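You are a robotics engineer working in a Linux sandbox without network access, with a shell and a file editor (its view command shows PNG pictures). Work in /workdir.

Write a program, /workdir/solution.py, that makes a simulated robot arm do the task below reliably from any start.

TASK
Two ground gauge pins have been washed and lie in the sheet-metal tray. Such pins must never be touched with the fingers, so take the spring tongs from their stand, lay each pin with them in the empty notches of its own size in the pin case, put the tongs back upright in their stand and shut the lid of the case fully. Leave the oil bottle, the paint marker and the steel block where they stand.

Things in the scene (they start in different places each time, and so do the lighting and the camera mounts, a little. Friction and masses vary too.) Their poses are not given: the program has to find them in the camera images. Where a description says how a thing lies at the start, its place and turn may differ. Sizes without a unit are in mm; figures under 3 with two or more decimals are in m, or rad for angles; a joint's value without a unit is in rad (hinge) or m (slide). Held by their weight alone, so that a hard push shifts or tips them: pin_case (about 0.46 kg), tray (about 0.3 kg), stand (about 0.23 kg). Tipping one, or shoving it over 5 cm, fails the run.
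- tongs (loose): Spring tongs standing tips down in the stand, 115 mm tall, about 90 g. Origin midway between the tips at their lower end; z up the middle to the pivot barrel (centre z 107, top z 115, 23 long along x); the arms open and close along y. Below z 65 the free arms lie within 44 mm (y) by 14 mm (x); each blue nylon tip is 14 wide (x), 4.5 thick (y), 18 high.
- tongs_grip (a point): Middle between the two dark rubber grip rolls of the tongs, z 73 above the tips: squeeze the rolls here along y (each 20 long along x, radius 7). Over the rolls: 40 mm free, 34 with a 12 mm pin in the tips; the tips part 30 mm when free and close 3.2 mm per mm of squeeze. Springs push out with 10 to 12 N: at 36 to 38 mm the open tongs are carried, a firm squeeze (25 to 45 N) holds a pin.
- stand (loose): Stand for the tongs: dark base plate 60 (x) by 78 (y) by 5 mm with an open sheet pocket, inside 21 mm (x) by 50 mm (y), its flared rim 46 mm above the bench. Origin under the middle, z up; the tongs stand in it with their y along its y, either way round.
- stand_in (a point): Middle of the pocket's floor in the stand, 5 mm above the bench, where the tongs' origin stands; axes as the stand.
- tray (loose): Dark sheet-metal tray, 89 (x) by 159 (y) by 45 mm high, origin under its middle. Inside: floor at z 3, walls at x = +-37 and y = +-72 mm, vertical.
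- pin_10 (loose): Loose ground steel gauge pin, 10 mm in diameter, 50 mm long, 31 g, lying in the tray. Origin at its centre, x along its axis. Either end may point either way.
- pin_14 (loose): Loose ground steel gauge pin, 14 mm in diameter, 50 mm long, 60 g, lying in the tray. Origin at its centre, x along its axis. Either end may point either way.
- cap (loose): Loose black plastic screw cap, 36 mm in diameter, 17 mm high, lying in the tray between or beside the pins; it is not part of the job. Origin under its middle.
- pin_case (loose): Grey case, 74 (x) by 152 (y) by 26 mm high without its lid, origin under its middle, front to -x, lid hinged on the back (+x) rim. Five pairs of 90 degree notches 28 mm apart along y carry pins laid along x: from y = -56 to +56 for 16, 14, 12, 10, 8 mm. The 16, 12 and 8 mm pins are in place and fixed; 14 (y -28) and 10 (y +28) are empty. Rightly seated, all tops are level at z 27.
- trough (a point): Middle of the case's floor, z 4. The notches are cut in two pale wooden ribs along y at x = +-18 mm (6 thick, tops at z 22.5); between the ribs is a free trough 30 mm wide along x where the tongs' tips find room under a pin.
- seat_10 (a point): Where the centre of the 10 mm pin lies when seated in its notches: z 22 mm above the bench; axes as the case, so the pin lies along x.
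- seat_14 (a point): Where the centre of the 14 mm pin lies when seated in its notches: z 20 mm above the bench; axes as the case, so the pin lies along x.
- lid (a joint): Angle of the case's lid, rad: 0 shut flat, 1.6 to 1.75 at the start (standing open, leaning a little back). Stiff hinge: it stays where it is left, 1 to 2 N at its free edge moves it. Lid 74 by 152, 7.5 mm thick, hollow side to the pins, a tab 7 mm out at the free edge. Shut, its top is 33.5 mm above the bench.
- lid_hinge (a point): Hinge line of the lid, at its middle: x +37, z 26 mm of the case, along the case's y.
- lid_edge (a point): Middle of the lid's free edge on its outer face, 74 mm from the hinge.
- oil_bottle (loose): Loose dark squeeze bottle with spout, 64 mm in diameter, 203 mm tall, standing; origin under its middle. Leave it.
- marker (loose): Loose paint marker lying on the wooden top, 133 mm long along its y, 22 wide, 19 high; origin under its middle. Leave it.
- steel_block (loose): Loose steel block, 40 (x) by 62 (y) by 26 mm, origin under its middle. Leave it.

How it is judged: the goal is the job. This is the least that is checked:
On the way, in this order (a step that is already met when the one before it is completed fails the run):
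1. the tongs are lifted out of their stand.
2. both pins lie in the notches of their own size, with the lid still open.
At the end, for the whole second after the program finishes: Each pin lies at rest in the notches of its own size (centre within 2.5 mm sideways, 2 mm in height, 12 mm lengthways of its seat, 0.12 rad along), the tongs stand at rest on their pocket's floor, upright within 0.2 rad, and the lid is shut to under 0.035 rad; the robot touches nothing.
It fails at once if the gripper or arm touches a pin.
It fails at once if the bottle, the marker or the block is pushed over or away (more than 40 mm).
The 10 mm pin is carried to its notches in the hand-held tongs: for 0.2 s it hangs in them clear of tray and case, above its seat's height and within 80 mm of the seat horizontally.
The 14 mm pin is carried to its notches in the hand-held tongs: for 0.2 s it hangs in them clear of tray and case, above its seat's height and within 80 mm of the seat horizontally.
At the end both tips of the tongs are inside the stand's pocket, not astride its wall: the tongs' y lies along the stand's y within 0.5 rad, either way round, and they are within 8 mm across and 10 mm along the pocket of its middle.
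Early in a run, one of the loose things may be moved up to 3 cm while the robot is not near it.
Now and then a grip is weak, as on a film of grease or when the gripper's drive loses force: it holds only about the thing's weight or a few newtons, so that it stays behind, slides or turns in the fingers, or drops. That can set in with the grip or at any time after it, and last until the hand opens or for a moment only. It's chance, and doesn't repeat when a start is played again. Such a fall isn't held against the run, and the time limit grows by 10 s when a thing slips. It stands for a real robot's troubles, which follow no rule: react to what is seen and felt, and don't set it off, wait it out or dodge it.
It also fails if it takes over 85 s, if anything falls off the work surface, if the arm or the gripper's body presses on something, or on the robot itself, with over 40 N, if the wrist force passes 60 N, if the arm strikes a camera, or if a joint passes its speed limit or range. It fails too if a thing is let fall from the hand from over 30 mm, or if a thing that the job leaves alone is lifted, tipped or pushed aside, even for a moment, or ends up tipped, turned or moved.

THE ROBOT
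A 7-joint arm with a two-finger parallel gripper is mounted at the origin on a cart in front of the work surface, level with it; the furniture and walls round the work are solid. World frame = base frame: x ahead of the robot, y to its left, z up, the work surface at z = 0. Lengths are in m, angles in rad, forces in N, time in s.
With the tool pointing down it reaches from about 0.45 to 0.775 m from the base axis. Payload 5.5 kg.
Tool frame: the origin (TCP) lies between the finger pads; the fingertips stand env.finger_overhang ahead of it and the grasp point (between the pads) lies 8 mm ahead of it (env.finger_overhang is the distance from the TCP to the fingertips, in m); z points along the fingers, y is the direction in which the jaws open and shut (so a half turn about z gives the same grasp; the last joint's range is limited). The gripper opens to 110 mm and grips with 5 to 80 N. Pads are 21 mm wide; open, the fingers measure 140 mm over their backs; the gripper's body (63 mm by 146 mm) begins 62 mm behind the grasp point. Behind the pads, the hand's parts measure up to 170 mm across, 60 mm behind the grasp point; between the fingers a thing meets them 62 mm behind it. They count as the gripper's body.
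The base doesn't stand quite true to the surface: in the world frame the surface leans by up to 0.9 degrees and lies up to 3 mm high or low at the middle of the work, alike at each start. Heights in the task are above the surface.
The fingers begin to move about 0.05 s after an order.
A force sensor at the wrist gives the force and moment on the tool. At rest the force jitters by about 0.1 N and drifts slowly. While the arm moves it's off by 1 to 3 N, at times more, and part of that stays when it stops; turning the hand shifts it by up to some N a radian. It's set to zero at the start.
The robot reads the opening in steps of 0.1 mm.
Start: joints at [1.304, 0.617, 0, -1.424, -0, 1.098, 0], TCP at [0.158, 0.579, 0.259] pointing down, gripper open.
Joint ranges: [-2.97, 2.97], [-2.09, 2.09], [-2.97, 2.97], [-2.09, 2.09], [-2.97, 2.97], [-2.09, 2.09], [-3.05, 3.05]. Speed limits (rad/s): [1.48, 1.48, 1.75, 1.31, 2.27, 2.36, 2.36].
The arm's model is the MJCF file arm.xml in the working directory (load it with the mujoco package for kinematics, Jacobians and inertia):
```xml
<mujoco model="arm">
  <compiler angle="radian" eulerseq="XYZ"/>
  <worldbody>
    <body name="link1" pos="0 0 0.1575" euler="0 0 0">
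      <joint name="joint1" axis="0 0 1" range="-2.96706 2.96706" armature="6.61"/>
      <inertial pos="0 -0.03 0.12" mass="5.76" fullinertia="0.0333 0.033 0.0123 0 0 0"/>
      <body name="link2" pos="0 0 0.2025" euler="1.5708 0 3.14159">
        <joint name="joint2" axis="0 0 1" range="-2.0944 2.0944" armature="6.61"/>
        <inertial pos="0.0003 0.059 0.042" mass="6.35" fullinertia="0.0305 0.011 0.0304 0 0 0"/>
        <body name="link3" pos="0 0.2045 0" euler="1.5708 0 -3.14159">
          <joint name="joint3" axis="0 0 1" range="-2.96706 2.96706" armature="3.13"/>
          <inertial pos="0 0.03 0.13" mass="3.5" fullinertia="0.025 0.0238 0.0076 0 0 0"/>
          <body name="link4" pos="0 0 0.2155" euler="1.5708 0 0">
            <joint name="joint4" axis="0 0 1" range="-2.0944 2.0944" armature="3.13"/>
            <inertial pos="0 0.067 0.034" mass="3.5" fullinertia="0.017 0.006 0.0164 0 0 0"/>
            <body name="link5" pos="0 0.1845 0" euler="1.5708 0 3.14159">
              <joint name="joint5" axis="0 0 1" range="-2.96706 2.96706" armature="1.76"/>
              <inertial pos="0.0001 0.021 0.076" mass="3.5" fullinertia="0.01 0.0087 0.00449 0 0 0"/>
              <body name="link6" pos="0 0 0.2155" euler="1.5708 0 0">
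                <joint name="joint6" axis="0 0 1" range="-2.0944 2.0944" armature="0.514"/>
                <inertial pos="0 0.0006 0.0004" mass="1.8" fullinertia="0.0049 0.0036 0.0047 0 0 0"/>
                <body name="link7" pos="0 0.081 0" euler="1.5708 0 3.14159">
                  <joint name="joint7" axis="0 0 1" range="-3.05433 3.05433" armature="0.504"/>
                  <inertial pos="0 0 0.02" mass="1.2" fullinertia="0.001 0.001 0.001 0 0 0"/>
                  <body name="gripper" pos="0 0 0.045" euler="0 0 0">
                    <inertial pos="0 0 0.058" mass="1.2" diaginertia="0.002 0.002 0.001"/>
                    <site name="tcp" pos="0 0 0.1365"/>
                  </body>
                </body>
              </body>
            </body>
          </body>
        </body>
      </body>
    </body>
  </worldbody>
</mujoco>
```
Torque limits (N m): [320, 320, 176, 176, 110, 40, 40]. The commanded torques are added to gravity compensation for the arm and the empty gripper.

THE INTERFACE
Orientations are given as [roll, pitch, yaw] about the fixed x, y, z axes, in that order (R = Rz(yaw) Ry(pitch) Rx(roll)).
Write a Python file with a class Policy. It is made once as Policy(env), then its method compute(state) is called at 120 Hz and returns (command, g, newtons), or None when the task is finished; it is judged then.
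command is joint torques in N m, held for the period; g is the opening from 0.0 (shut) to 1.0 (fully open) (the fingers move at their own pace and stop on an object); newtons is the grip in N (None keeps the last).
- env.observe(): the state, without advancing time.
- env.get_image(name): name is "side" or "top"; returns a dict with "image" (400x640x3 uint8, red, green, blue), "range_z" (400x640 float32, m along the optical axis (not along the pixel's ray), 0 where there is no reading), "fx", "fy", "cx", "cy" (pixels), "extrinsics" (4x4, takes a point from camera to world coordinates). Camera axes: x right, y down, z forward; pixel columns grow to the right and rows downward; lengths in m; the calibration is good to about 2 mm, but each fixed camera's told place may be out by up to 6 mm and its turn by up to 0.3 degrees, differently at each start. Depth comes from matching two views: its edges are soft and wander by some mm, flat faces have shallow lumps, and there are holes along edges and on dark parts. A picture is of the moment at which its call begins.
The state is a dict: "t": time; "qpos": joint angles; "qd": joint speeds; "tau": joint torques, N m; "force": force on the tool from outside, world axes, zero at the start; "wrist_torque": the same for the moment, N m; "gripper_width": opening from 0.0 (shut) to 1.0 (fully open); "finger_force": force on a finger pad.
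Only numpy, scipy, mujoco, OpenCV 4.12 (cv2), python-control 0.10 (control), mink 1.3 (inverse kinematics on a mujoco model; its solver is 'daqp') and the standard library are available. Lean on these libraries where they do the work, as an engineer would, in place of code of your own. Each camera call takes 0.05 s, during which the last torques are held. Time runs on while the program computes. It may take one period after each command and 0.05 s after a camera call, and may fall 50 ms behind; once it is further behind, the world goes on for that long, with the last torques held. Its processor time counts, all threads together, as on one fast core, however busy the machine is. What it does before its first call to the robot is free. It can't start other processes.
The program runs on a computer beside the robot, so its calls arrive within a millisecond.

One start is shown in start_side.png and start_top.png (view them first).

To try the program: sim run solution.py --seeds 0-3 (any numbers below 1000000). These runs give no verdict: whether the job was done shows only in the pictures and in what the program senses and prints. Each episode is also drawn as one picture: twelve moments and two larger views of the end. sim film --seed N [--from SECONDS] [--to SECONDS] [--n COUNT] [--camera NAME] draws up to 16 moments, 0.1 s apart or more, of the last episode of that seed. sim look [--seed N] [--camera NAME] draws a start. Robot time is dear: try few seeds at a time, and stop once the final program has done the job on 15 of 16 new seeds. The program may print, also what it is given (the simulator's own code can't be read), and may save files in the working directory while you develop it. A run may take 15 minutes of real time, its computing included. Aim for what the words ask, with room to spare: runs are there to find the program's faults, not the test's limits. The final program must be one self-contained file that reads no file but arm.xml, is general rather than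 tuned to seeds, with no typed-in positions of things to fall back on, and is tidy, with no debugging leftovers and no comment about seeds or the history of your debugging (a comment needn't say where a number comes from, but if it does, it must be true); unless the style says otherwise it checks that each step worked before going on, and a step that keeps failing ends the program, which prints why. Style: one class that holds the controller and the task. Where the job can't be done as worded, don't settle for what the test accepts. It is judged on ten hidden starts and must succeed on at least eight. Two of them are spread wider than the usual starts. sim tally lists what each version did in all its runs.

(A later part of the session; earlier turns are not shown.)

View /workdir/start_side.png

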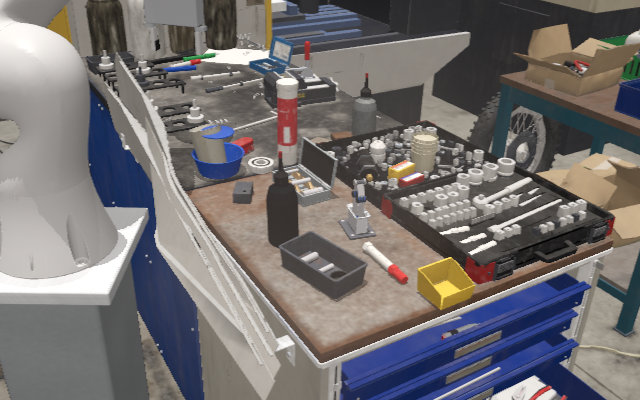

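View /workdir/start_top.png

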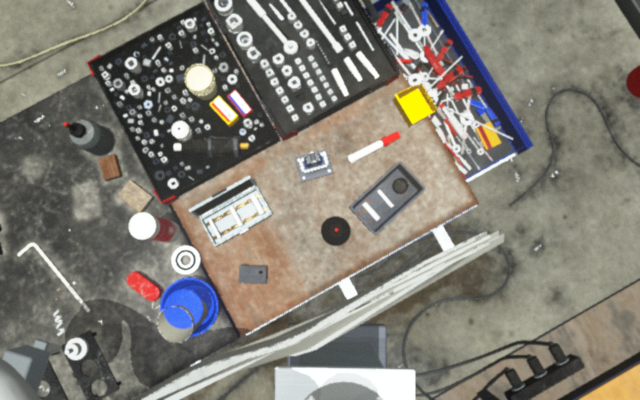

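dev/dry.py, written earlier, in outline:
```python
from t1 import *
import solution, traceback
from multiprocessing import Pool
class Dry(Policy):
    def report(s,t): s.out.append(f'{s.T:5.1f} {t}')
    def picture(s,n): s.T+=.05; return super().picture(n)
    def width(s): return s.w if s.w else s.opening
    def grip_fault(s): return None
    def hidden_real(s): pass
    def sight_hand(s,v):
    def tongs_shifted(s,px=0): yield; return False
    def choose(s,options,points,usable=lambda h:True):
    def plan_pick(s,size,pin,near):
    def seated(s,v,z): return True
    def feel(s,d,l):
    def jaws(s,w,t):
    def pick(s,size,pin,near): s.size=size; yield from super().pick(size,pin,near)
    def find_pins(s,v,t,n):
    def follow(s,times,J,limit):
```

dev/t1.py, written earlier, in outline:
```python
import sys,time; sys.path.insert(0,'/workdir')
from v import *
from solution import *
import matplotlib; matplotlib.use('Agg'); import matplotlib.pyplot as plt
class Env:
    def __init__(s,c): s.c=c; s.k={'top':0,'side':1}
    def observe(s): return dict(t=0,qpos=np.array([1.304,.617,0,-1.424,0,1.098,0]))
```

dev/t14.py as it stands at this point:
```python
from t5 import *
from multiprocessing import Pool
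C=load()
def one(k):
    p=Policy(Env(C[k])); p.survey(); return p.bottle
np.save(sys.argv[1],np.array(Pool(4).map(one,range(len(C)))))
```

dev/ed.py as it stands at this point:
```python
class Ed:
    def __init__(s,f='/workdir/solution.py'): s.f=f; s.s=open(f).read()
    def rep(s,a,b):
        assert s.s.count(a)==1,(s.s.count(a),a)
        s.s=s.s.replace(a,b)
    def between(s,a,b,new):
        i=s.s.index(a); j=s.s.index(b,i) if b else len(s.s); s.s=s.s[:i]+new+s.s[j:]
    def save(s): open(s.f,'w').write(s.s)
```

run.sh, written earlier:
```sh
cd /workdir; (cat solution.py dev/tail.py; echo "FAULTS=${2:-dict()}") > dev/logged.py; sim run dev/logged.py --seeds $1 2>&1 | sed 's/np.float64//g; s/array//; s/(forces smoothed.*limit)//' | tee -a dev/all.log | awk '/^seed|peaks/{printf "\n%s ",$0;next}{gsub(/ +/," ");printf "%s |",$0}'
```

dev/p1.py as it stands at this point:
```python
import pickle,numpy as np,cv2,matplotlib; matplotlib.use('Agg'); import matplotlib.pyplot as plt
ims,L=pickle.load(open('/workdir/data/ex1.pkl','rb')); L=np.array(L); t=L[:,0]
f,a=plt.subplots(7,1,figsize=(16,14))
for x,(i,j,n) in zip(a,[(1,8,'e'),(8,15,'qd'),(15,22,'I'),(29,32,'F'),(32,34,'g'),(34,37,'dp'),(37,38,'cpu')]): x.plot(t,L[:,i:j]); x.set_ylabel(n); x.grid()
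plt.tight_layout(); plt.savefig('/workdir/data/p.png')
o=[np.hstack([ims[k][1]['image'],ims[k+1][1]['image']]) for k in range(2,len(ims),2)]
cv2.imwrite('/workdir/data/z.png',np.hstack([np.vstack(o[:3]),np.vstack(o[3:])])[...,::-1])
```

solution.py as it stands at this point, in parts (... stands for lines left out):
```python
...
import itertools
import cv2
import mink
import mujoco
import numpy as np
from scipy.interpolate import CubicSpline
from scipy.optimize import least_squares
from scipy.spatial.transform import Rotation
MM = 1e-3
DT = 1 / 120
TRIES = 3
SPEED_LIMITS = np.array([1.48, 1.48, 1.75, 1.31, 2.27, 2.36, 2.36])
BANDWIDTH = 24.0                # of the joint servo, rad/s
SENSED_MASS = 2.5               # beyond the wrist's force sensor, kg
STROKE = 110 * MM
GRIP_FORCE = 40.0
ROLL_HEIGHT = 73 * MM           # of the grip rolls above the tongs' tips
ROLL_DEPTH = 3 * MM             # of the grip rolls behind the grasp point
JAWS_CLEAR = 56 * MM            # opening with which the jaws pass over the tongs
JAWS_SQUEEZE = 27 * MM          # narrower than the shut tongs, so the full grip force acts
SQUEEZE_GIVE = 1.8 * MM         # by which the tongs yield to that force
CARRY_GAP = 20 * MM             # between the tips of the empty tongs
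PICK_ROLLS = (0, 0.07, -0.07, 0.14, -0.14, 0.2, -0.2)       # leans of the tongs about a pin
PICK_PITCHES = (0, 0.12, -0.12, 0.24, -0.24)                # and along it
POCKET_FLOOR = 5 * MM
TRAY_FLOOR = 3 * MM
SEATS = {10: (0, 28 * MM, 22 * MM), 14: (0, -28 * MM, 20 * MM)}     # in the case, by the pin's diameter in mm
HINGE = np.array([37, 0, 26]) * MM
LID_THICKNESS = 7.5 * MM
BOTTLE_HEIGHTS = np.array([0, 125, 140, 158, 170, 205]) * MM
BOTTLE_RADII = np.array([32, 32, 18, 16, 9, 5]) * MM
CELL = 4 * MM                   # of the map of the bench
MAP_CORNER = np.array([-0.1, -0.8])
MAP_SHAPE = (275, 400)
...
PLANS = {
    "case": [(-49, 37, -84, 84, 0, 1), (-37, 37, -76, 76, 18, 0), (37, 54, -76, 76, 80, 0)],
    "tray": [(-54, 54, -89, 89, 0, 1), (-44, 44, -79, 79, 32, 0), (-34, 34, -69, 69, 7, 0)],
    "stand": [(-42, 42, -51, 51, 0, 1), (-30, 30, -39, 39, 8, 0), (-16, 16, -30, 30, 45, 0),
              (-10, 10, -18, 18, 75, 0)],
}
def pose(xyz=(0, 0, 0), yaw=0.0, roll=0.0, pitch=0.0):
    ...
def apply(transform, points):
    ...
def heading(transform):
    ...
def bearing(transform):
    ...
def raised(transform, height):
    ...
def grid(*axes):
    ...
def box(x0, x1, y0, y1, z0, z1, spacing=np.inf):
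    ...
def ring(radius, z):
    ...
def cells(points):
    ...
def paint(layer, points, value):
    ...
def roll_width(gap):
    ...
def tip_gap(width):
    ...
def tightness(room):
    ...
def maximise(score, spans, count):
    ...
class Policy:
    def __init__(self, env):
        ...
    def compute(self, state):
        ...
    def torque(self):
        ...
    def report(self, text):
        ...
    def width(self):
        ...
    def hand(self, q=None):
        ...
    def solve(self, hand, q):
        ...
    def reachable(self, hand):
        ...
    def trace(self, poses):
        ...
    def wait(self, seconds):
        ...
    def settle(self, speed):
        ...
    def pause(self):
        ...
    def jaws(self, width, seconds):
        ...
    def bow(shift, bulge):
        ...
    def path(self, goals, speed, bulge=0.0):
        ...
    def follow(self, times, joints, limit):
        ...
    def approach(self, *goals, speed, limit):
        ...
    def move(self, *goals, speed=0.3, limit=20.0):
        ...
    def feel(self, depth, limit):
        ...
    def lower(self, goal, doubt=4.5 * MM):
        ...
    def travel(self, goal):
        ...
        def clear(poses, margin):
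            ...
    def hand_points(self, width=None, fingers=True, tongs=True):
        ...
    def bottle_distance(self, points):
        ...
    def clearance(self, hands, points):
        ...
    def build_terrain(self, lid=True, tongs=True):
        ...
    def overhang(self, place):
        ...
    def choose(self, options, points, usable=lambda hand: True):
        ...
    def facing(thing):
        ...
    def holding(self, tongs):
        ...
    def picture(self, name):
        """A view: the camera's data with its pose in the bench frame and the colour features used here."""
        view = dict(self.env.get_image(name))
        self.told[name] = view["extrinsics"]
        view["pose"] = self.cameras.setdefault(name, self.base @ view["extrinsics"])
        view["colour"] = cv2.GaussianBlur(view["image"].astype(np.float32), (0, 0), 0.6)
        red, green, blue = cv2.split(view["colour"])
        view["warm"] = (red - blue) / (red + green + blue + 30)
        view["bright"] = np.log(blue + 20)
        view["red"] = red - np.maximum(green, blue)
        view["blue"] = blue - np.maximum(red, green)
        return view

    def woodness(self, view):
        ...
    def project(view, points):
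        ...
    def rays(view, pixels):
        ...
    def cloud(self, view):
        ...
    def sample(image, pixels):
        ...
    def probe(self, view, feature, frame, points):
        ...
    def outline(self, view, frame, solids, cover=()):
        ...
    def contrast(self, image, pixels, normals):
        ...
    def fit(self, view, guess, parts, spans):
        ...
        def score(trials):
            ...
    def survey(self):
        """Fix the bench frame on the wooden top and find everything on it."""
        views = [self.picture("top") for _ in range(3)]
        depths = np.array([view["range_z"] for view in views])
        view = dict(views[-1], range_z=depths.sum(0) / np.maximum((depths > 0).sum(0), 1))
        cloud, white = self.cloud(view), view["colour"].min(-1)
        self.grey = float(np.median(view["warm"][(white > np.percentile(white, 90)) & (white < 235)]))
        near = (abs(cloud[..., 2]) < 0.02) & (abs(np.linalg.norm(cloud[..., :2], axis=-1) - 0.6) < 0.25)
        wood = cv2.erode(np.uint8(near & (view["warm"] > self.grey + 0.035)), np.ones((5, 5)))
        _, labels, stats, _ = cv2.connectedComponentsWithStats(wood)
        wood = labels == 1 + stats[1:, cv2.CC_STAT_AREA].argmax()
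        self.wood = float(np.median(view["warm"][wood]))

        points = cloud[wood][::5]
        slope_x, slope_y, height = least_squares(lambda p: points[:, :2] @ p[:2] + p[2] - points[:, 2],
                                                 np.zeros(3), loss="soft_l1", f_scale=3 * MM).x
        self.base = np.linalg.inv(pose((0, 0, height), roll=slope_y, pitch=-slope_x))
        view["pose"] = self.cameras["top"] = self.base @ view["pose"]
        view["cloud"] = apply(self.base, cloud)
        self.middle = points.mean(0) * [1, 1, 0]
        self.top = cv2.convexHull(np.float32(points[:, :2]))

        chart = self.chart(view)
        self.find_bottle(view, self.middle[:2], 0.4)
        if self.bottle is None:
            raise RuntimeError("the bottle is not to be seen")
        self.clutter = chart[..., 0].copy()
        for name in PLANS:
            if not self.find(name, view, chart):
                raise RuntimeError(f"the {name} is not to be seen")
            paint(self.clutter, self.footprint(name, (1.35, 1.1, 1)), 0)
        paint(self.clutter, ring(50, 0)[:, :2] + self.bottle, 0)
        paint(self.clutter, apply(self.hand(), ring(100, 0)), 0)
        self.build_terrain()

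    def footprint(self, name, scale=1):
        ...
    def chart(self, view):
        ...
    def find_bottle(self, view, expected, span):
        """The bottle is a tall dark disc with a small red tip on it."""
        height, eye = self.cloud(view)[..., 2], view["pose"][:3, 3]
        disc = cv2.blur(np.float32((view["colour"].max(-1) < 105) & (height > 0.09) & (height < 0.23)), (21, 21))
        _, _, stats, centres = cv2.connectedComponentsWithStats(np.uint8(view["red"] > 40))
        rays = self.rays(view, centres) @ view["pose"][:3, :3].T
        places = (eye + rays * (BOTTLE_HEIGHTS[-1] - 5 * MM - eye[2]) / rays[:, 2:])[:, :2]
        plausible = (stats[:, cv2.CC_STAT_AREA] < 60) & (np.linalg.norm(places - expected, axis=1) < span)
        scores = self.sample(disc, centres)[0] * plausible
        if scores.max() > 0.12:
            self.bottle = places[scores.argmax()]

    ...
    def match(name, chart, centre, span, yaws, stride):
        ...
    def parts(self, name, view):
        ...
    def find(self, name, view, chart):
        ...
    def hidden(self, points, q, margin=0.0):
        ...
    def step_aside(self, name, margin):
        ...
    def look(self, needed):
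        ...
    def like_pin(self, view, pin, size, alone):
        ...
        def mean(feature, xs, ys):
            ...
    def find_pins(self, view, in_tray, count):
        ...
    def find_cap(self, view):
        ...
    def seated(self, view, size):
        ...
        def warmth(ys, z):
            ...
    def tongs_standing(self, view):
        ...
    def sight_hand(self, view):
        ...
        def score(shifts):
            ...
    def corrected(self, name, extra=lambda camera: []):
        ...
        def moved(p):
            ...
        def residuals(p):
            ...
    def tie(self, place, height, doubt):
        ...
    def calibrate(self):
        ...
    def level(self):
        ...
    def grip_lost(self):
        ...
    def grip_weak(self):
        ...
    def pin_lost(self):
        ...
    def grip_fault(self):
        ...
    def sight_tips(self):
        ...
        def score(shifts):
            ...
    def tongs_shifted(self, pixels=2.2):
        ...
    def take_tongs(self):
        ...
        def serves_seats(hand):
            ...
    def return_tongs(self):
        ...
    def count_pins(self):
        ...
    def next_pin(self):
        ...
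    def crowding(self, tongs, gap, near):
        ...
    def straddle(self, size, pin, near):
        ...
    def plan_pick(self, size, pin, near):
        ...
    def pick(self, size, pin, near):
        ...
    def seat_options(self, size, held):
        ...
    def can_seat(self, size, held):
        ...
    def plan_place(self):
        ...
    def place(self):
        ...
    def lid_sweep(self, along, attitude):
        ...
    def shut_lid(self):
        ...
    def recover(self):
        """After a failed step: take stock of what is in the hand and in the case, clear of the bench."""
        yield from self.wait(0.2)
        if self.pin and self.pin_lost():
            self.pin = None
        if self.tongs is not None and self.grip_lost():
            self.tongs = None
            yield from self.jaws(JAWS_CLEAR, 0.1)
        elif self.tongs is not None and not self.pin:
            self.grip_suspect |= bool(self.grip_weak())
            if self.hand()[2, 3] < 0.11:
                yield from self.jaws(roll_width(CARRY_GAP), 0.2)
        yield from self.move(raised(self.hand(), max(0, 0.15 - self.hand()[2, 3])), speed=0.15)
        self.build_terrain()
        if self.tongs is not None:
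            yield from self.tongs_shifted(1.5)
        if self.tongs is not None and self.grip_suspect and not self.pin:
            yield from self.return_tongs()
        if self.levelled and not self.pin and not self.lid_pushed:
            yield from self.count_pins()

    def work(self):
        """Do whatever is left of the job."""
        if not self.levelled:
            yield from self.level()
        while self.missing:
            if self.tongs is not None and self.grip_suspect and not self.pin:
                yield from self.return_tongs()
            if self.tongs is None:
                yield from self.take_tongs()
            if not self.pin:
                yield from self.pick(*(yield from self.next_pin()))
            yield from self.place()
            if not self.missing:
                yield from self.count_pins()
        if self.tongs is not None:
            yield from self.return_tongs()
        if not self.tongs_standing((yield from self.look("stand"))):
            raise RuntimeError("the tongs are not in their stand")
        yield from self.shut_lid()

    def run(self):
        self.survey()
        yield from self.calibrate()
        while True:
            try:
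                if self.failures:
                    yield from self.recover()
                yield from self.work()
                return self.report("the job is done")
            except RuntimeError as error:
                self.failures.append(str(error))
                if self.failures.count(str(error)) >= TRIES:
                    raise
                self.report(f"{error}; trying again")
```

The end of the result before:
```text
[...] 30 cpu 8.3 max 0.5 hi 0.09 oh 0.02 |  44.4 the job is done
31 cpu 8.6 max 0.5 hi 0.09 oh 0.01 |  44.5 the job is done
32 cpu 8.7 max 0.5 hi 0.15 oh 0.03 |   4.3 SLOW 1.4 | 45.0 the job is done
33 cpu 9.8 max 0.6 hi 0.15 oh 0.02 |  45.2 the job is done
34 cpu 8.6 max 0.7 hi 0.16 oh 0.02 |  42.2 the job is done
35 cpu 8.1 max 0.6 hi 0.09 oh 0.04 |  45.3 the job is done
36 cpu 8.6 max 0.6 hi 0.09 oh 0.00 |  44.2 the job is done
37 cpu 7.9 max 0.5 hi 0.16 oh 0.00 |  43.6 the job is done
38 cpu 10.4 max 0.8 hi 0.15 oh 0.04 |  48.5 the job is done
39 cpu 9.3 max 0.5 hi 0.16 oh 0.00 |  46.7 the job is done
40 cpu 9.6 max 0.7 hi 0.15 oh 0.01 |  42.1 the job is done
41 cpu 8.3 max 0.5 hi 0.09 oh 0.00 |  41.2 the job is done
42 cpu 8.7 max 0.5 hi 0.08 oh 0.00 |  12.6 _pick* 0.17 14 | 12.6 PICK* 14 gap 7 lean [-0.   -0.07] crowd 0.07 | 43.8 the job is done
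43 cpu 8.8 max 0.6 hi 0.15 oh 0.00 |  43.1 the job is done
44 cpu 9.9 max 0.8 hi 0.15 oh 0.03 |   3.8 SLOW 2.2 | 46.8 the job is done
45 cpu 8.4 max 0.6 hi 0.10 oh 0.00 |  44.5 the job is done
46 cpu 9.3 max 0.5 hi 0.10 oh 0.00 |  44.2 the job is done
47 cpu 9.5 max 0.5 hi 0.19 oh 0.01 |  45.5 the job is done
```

```bash
cd /workdir && cat > /tmp/d21.py <<'E'
import sys; sys.path.insert(0,'/workdir/dev')
import dry; from dry import *
F=Dry.follow
def follow(s,times,J,limit):
    if 20<s.T<21.5 and J is not None and len(J)>20:
        sp=CubicSpline(times,J,bc_type='clamped'); Q=np.array([s.hand(q) for q in sp(np.linspace(0,times[-1],600))])
        c=s.clearance(Q,s.hand_points()); keep=s.terrain
        s.terrain=cv2.erode(keep,cv2.getStructuringElement(cv2.MORPH_ELLIPSE,(3,3))); c2=s.clearance(Q,s.hand_points()); s.terrain=keep
        print('min',c.min(),'n<0',(c<0).sum(),'with 4 mm less widening',c2.min())
    return (yield from F(s,times,J,limit))
Dry.follow=follow; Dry.report=lambda s,t:None
one(21)
E
OMP_NUM_THREADS=1 python /tmp/d21.py; sh dev/run.sh 210
```

```text
min -0.037000174093824445 n<0 1 with 4 mm less widening 0.025700013708047198

seed 210: ran (54.09 s, 3.27 s of it while the program computed) 
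  peaks : {'wrist_N': 10.19, 'joint_speed': 0.75}  printed: | 8.8 s z 0.4 | 15.1 s tips [-0.4 -0.4] | 15.1 s the tongs are in hand | 17.9 s tips [0.1 0.1] | 19.8 s z -1.4 | 23.8 s tips [ 0.1 -0.2] | 25.1 s z -0.3 | 26.3 s the 14 mm pin is laid | 28.7 s tips [-0.4 -0.2] | 30.6 s z -1.2 | 34.3 s tips None | 35.5 s z 0.0 | 36.7 s the 10 mm pin is laid | 40.9 s tips [-0.4 -0.4] | 42.6 s z -0.3 | 44.1 s the tongs are back in their stand | 52.8 s the lid is shut, its top felt at 33.5 mm | 52.8 s the job is done | tag 0.38605 |
seed 210 drawn, picture: /workdir/pics/film_101_210.png 1 run |
```

```bash
cd /workdir && awk 'length>120' solution.py; python -m pyflakes solution.py 2>/dev/null; sim run solution.py --seeds 300-307 2>&1 | tee dev/final_a.log | sed 's/(forces smoothed.*limit)//' | awk '/^seed|peaks/{printf "\n%s ",$0;next}{gsub(/ +/," ");printf "%s |",$0}'
```

View /workdir/pics/film_101_210.png

```text

seed 300: ran (54.22 s, 2.68 s of it while the program computed) 
  peaks : {'wrist_N': 8.23, 'joint_speed': 0.75}  printed: | 14.8 s the tongs are in hand | 25.7 s the 14 mm pin is laid | 36.9 s the 10 mm pin is laid | 44.5 s the tongs are back in their stand | 52.9 s the lid is shut, its top felt at 34.4 mm | 52.9 s the job is done |
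seed 301: ran (54.58 s, 3.46 s of it while the program computed) 
  peaks : {'wrist_N': 7.9, 'joint_speed': 0.75}  printed: | 14.8 s the tongs are in hand | 25.3 s the 14 mm pin is laid | 37.1 s the 10 mm pin is laid | 45.5 s the tongs are back in their stand | 53.3 s the lid is shut, its top felt at 33.7 mm | 53.3 s the job is done |
seed 302: ran (1.5 s, 0.05 s of it while the program computed) 
  peaks : {'wrist_N': 0.45, 'joint_speed': 0.01}  printed: | 0.0 s giving up: the bottle is not to be seen |
seed 303: ran (52.67 s, 1.74 s of it while the program computed) 
  peaks : {'wrist_N': 6.12, 'joint_speed': 0.75}  printed: | 14.4 s the tongs are in hand | 24.8 s the 14 mm pin is laid | 35.6 s the 10 mm pin is laid | 42.8 s the tongs are back in their stand | 51.4 s the lid is shut, its top felt at 33.2 mm | 51.4 s the job is done |
seed 304: ran (49.0 s, 1.39 s of it while the program computed) 
  peaks : {'wrist_N': 6.28, 'joint_speed': 0.75}  printed: | 13.8 s the tongs are in hand | 23.7 s the 14 mm pin is laid | 32.8 s the 10 mm pin is laid | 40.0 s the tongs are back in their stand | 47.7 s the lid is shut, its top felt at 34.1 mm | 47.7 s the job is done |
seed 305: ran (51.86 s, 1.64 s of it while the program computed) 
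  peaks : {'wrist_N': 6.49, 'joint_speed': 0.75}  printed: | 14.2 s the tongs are in hand | 24.4 s the 14 mm pin is laid | 35.5 s the 10 mm pin is laid | 42.4 s the tongs are back in their stand | 50.6 s the lid is shut, its top felt at 32.9 mm | 50.6 s the job is done |
seed 306: ran (51.71 s, 1.58 s of it while the program computed) 
  peaks : {'wrist_N': 6.88, 'joint_speed': 0.75}  printed: | 13.8 s the tongs are in hand | 24.3 s the 14 mm pin is laid | 36.5 s the 10 mm pin is laid | 43.0 s the tongs are back in their stand | 50.4 s the lid is shut, its top felt at 33.4 mm | 50.4 s the job is done |
seed 307: ran (51.25 s, 2.09 s of it while the program computed) 
  peaks : {'wrist_N': 7.78, 'joint_speed': 0.75}  printed: | 14.2 s the tongs are in hand | 24.7 s the 14 mm pin is laid | 35.0 s the 10 mm pin is laid | 42.8 s the tongs are back in their stand | 50.0 s the lid is shut, its top felt at 34.0 mm | 50.0 s the job is done |
seed 300 drawn, picture: /workdir/pics/film_109_300.png 
seed 301 drawn, picture: /workdir/pics/film_109_301.png 
seed 303 drawn, picture: /workdir/pics/film_109_303.png 
seed 304 drawn, picture: /workdir/pics/film_109_304.png 
seed 305 drawn, picture: /workdir/pics/film_109_305.png 
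seed 306 drawn, picture: /workdir/pics/film_109_306.png 
seed 307 drawn, picture: /workdir/pics/film_109_307.png 8 run |
```

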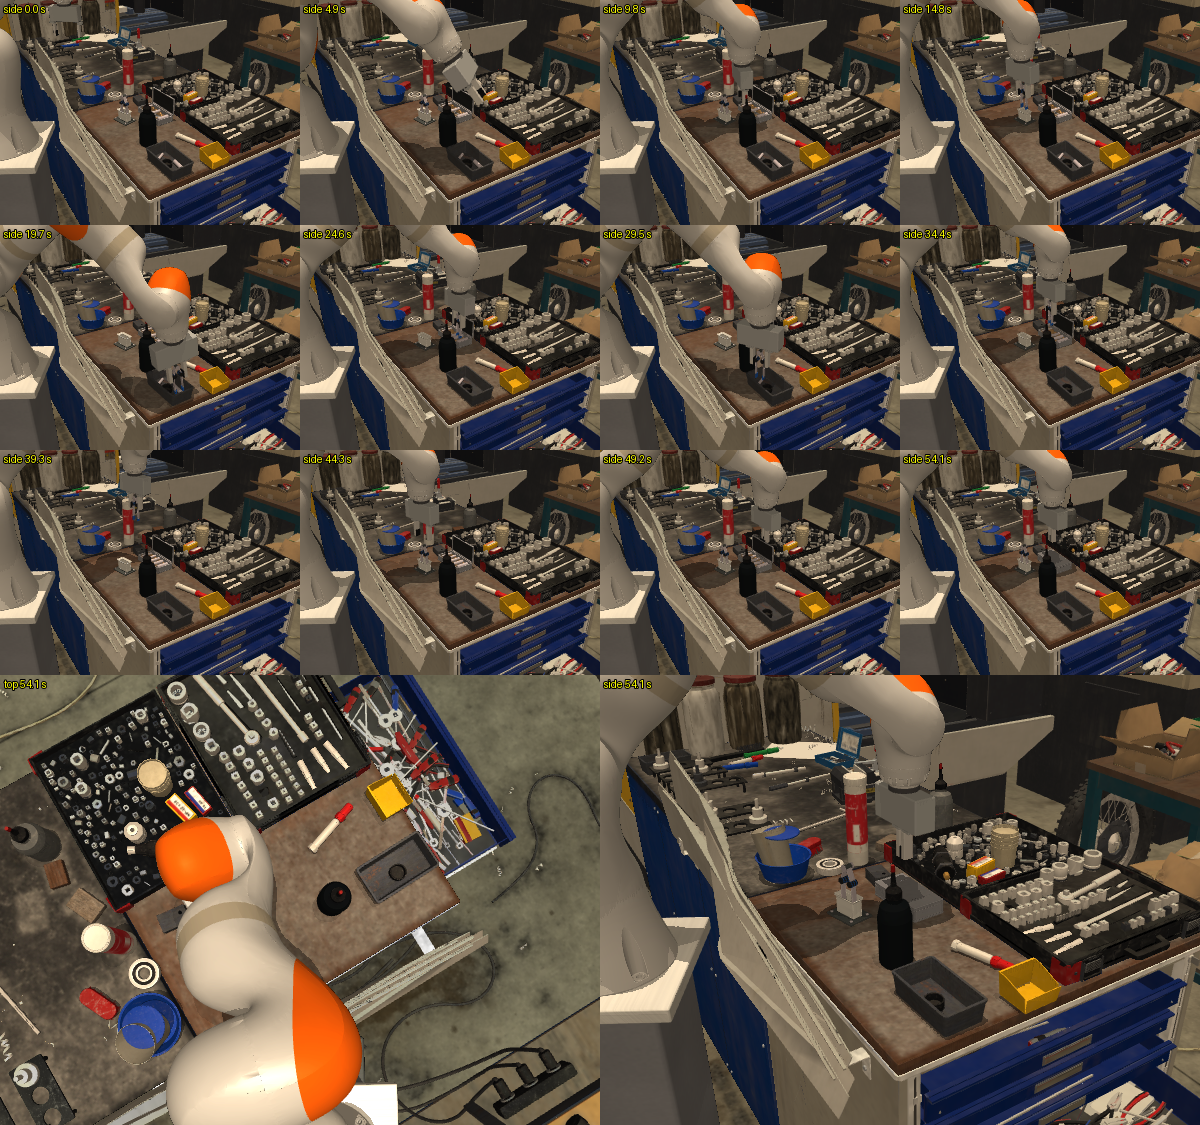

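```bash
cd /workdir && cat dev/cap.py dev/v.py; ls data/cap_* | wc -l; sim run dev/cap.py --seeds 302 | tail -3; ls -t data/cap_* | head -1
cat > dev/t14.py <<'E'
from t1 import *
C=load(); print(len(C))
class B(Policy):
    def find_bottle(s,view,expected,span):
        s.v=view; s.exp=expected; return super().find_bottle(view,expected,span)
p=B(Env(C[-1]))
try: p.survey()
except RuntimeError as e: print(e)
v=p.v; h=p.cloud(v)[...,2]
f,A=plt.subplots(2,2,figsize=(20,13)); A=A.ravel()
A[0].imshow(v['image']); A[1].imshow(np.where(v['range_z']>0,h,np.nan),vmin=-.02,vmax=.25); A[2].imshow(v['red'],vmin=0,vmax=80)
A[3].imshow(cv2.blur(np.float32((v["colour"].max(-1) < 105) & (h > 0.09) & (h < 0.23)), (21, 21)))
plt.tight_layout(pad=.2); plt.savefig('data/p.png',dpi=80)
E
python dev/t14.py
```

View /workdir/data/p.png

```text
import numpy as np, pickle, time, os
class Policy:
    def __init__(s, env):
        s.env=env
        print([a for a in dir(env) if not a.startswith('_')], env.finger_overhang)
        print(env.observe())
        ims=[(n,env.get_image(n)) for n in ['top','side']*3]
        k=len([f for f in os.listdir('/workdir/data') if f.startswith('cap')])
        pickle.dump(ims,open('/workdir/data/cap_%d.pkl'%time.time_ns(),'wb'))
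        for n,i in ims[:2]: print(n,{k:v for k,v in i.items() if k not in('image','range_z')})
    def compute(s,st):
        return None
import pickle,glob,numpy as np,cv2
def load():
    return [pickle.load(open(f,'rb')) for f in sorted(glob.glob('/workdir/data/cap_*.pkl'))]
def cloud(i):
    v,u=np.mgrid[:400,:640]; z=i['range_z']
    P=np.stack([(u-i['cx'])/i['fx']*z,(v-i['cy'])/i['fy']*z,z],-1)
    T=i['extrinsics']; return P@T[:3,:3].T+T[:3,3]
if __name__=='__main__':
  for k,c in enumerate(load()):
    t=c[0][1]; s=c[1][1]
    print(k,t['extrinsics'][:3,3])
    rows=[]
    for i,(a,b,cc,d) in ((t,(80,340,160,490)),(s,(110,370,170,500))):
        H=cloud(i)[...,2]; h=cv2.applyColorMap(np.clip((H+.01)/.13*255,0,255).astype('u1'),cv2.COLORMAP_TURBO); h[i['range_z']==0]=0
        rows.append(np.hstack([cv2.resize(x[a:b,cc:d],None,fx=3,fy=3,interpolation=cv2.INTER_CUBIC if n==0 else cv2.INTER_NEAREST) for n,x in enumerate((i['image'][...,::-1],h))]))
    cv2.imwrite(f'/workdir/data/v{k}.png',np.vstack(rows))
48
           [ 0.00328899, -0.86106608, -0.50848244,  0.74451509],
           [ 0.        ,  0.        ,  0.        ,  1.        ]])}
1 run
data/cap_1799226146215767412.pkl
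49
```

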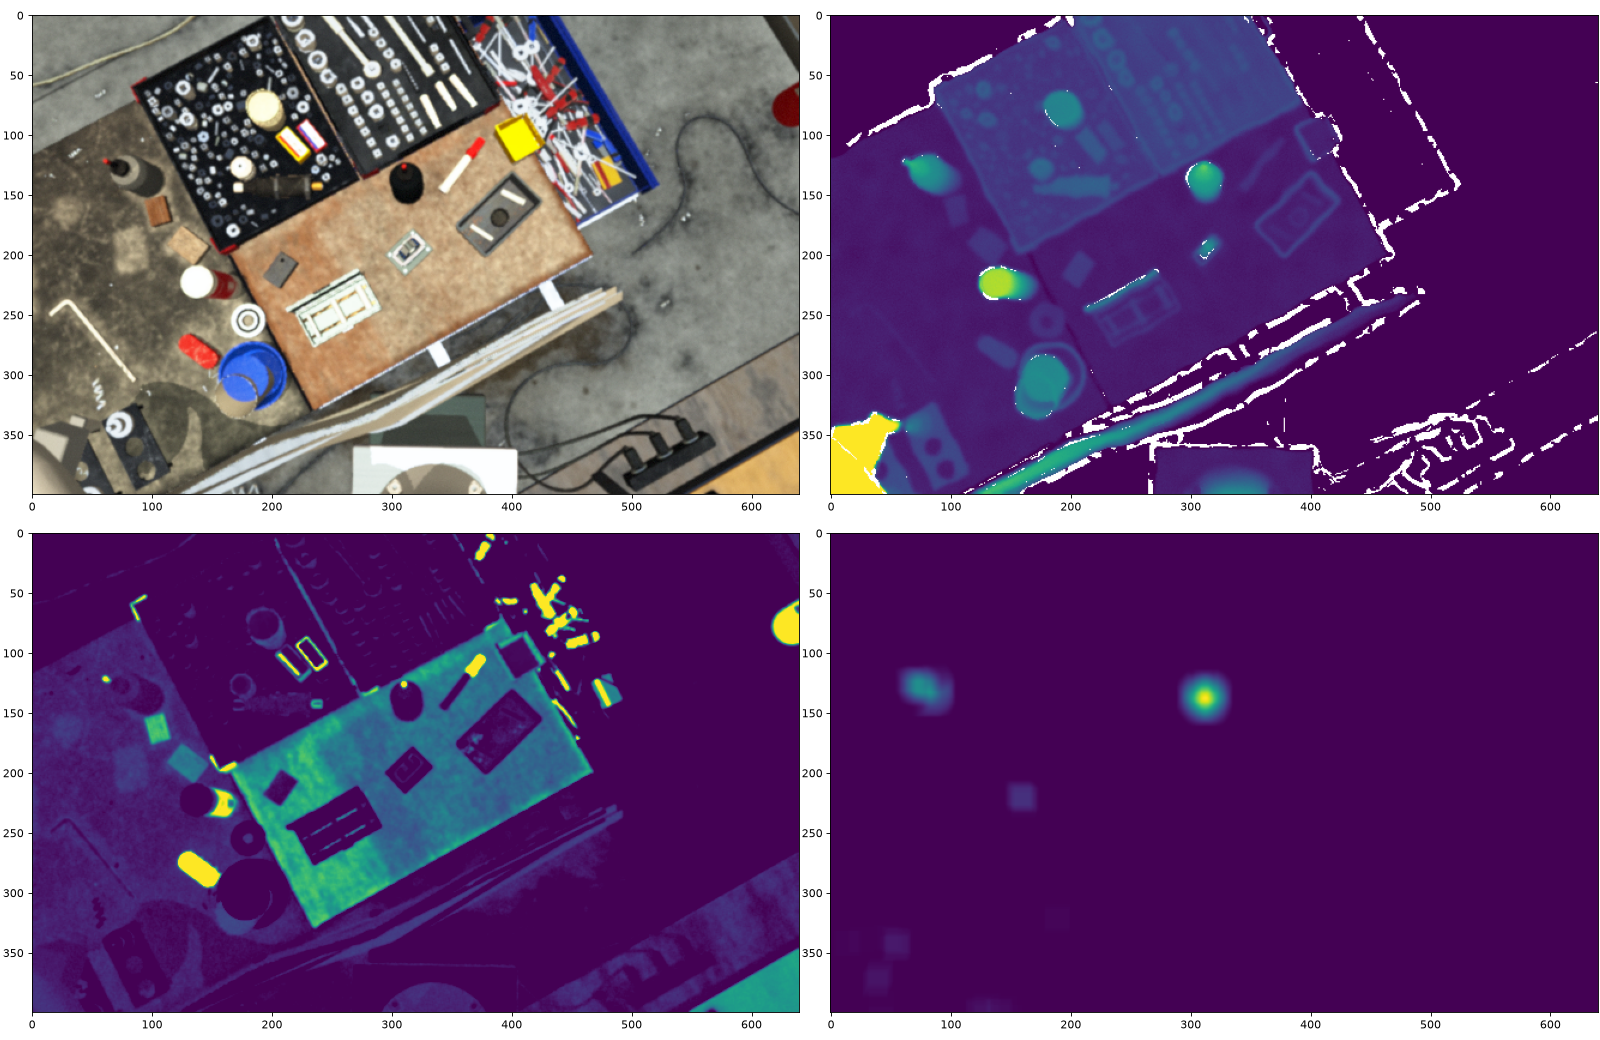

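```bash
cd /workdir && sim run dev/cap.py --seeds 400-447 | tail -1
cat > dev/t15.py <<'E'
from t1 import *
from multiprocessing import Pool
C=load()
class B(Policy):
    def find_bottle(s,view,expected,span):
        s.v=view; return super().find_bottle(view,expected,span)
def one(k):
    p=B(Env(C[k]))
    try: p.survey()
    except RuntimeError as e: return f'{k} {e}'
    v=p.v; R=v['colour'][...,0]; ratio=v['red']/(R+20); u=p.project(v,np.r_[p.bottle,.2]); x,y=u.round().astype(int)
    cl=p.cloud(v); inside=np.zeros((400,640),np.uint8); cv2.fillConvexPoly(inside,np.int32(p.project(v,np.c_[p.top[:,0],np.zeros(len(p.top))])),1)
    w=(inside>0)&(abs(cl[...,2])<.004)&(v['warm']>p.grey+.035)
    disc=cv2.blur(np.float32((v["colour"].max(-1) < 105) & (cl[...,2] > 0.09) & (cl[...,2] < 0.23)), (21, 21))
    return (k,ratio[y-2:y+3,x-2:x+3].max(),v['red'][y-2:y+3,x-2:x+3].max(),np.percentile(ratio[w],99),np.percentile(v['red'][w],99),disc[y,x],np.linalg.norm(p.bottle-p.middle[:2]),cl[y,x,2])
r=Pool(4).map(one,range(len(C)))
for x in r:
    if isinstance(x,str): print(x)
a=np.array([x for x in r if not isinstance(x,str)])
print('tip ratio, tip red, wood ratio, wood red, disc, dist, h')
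for q in(0,5,50,95,100): print(q,np.percentile(a[:,1:],q,axis=0).round(2))
E
OMP_NUM_THREADS=1 python dev/t15.py
```

```text
48 run
tip ratio, tip red, wood ratio, wood red, disc, dist, h
0 [6.0000e-01 1.3377e+02 2.2000e-01 3.7790e+01 4.9000e-01 1.0000e-02
 1.5000e-01]
5 [6.5000e-01 1.4111e+02 2.3000e-01 3.9180e+01 5.0000e-01 6.0000e-02
 1.6000e-01]
50 [7.2000e-01 1.6083e+02 2.5000e-01 4.4910e+01 7.2000e-01 1.0000e-01
 1.8000e-01]
95 [7.5000e-01 1.7765e+02 2.8000e-01 5.2520e+01 9.3000e-01 1.6000e-01
 1.9000e-01]
100 [  0.75 184.55   0.28  56.67   0.95   0.24   1.41]
```

```bash
cd /workdir && grep -n '"red"' solution.py; cat > /tmp/e.py <<'E'
import sys; sys.path.insert(0,'/workdir/dev')
from ed import Ed
e=Ed()
e.rep('view["red"] = red - np.maximum(green, blue)','view["red"] = (red - np.maximum(green, blue)) / (red + 20)')
e.rep('view["red"] > 40','view["red"] > 0.42')
e.rep('''        views = [self.picture("top") for _ in range(3)]
''','''        self.base, self.cameras, self.things = np.eye(4), {}, {}
        views = [self.picture("top") for _ in range(3)]
''')
e.rep('''        yield from self.wait(0.2)
        if self.pin and self.pin_lost():''','''        yield from self.wait(0.2)
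        if self.terrain is None:
            return
        if self.pin and self.pin_lost():''')
e.rep('''        if not self.levelled:
            yield from self.level()
''','''        if self.terrain is None:
            self.survey()
        if not self.levelled:
            yield from self.calibrate()
            yield from self.level()
''')
e.rep('''        self.survey()
        yield from self.calibrate()
        while True:''','''        while True:''')
e.save()
E
python /tmp/e.py; OMP_NUM_THREADS=1 python dev/dry.py > dev/dry.log; grep -c 'job is done' dev/dry.log; grep -v 'job is done' dev/dry.log; grep -E 'again|TIGHT|\*' dev/dry.log | awk '$1>=48'; awk '{print $(NF-4)}' dev/dry.log | sort -n | tail -3
```

```text
446:        view["red"] = red - np.maximum(green, blue)
575:        _, _, stats, centres = cv2.connectedComponentsWithStats(np.uint8(view["red"] > 40))
97
48 cpu 7.5 max 0.5 hi 0.10 oh 0.03 |  12.7 PICK* 14 gap 7 lean [0.   0.07] crowd 0.01 | 43.9 the job is done
49 cpu 7.9 max 0.5 hi 0.15 oh 0.00 |  22.9 _pick* 0.24 12 | 22.9 PICK* 10 gap 5 lean [ 0.   -0.14] crowd 0.03 | 45.2 the job is done
51 cpu 8.0 max 0.5 hi 0.15 oh 0.04 |   8.0 tongs* 0.45 5 | 13.6 _pick* 0.09 11 | 23.0 _pick* 0.05 11 | 46.6 the job is done
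53 cpu 6.7 max 0.4 hi 0.09 oh 0.02 |  12.7 _pick* 0.15 14 | 43.2 the job is done
68 cpu 7.3 max 0.6 hi 0.10 oh 0.02 |  14.4 PICK* 14 gap 8 lean [0. 0.] crowd 0.10 | 45.0 the job is done
71 cpu 7.7 max 0.6 hi 0.15 oh 0.00 |  13.0 PICK* 14 gap 8 lean [0. 0.] crowd 0.11 | 17.9 SLOW 1.5 | 45.1 the job is done
75 cpu 7.2 max 0.7 hi 0.16 oh 0.03 |  13.6 PICK* 14 gap 7 lean [-0.   -0.07] crowd 0.01 | 43.2 the job is done
81 cpu 10.6 max 0.8 hi 0.10 oh 0.00 |  13.8 SLOW 1.5 | 40.4 t_lid* 0.28 25 | 46.6 the job is done
82 cpu 7.5 max 0.6 hi 0.07 oh 0.03 |  13.2 PICK* 14 gap 8 lean [0. 0.] crowd 0.12 | 43.1 the job is done
84 cpu 7.3 max 0.6 hi 0.09 oh 0.03 |   4.2 SLOW 2.5 | 15.3 _pick* 0.19 14 | 15.3 PICK* 14 gap 7 lean [-0.    0.07] crowd 0.09 | 46.2 the job is done
47.4
47.6
48.5
```

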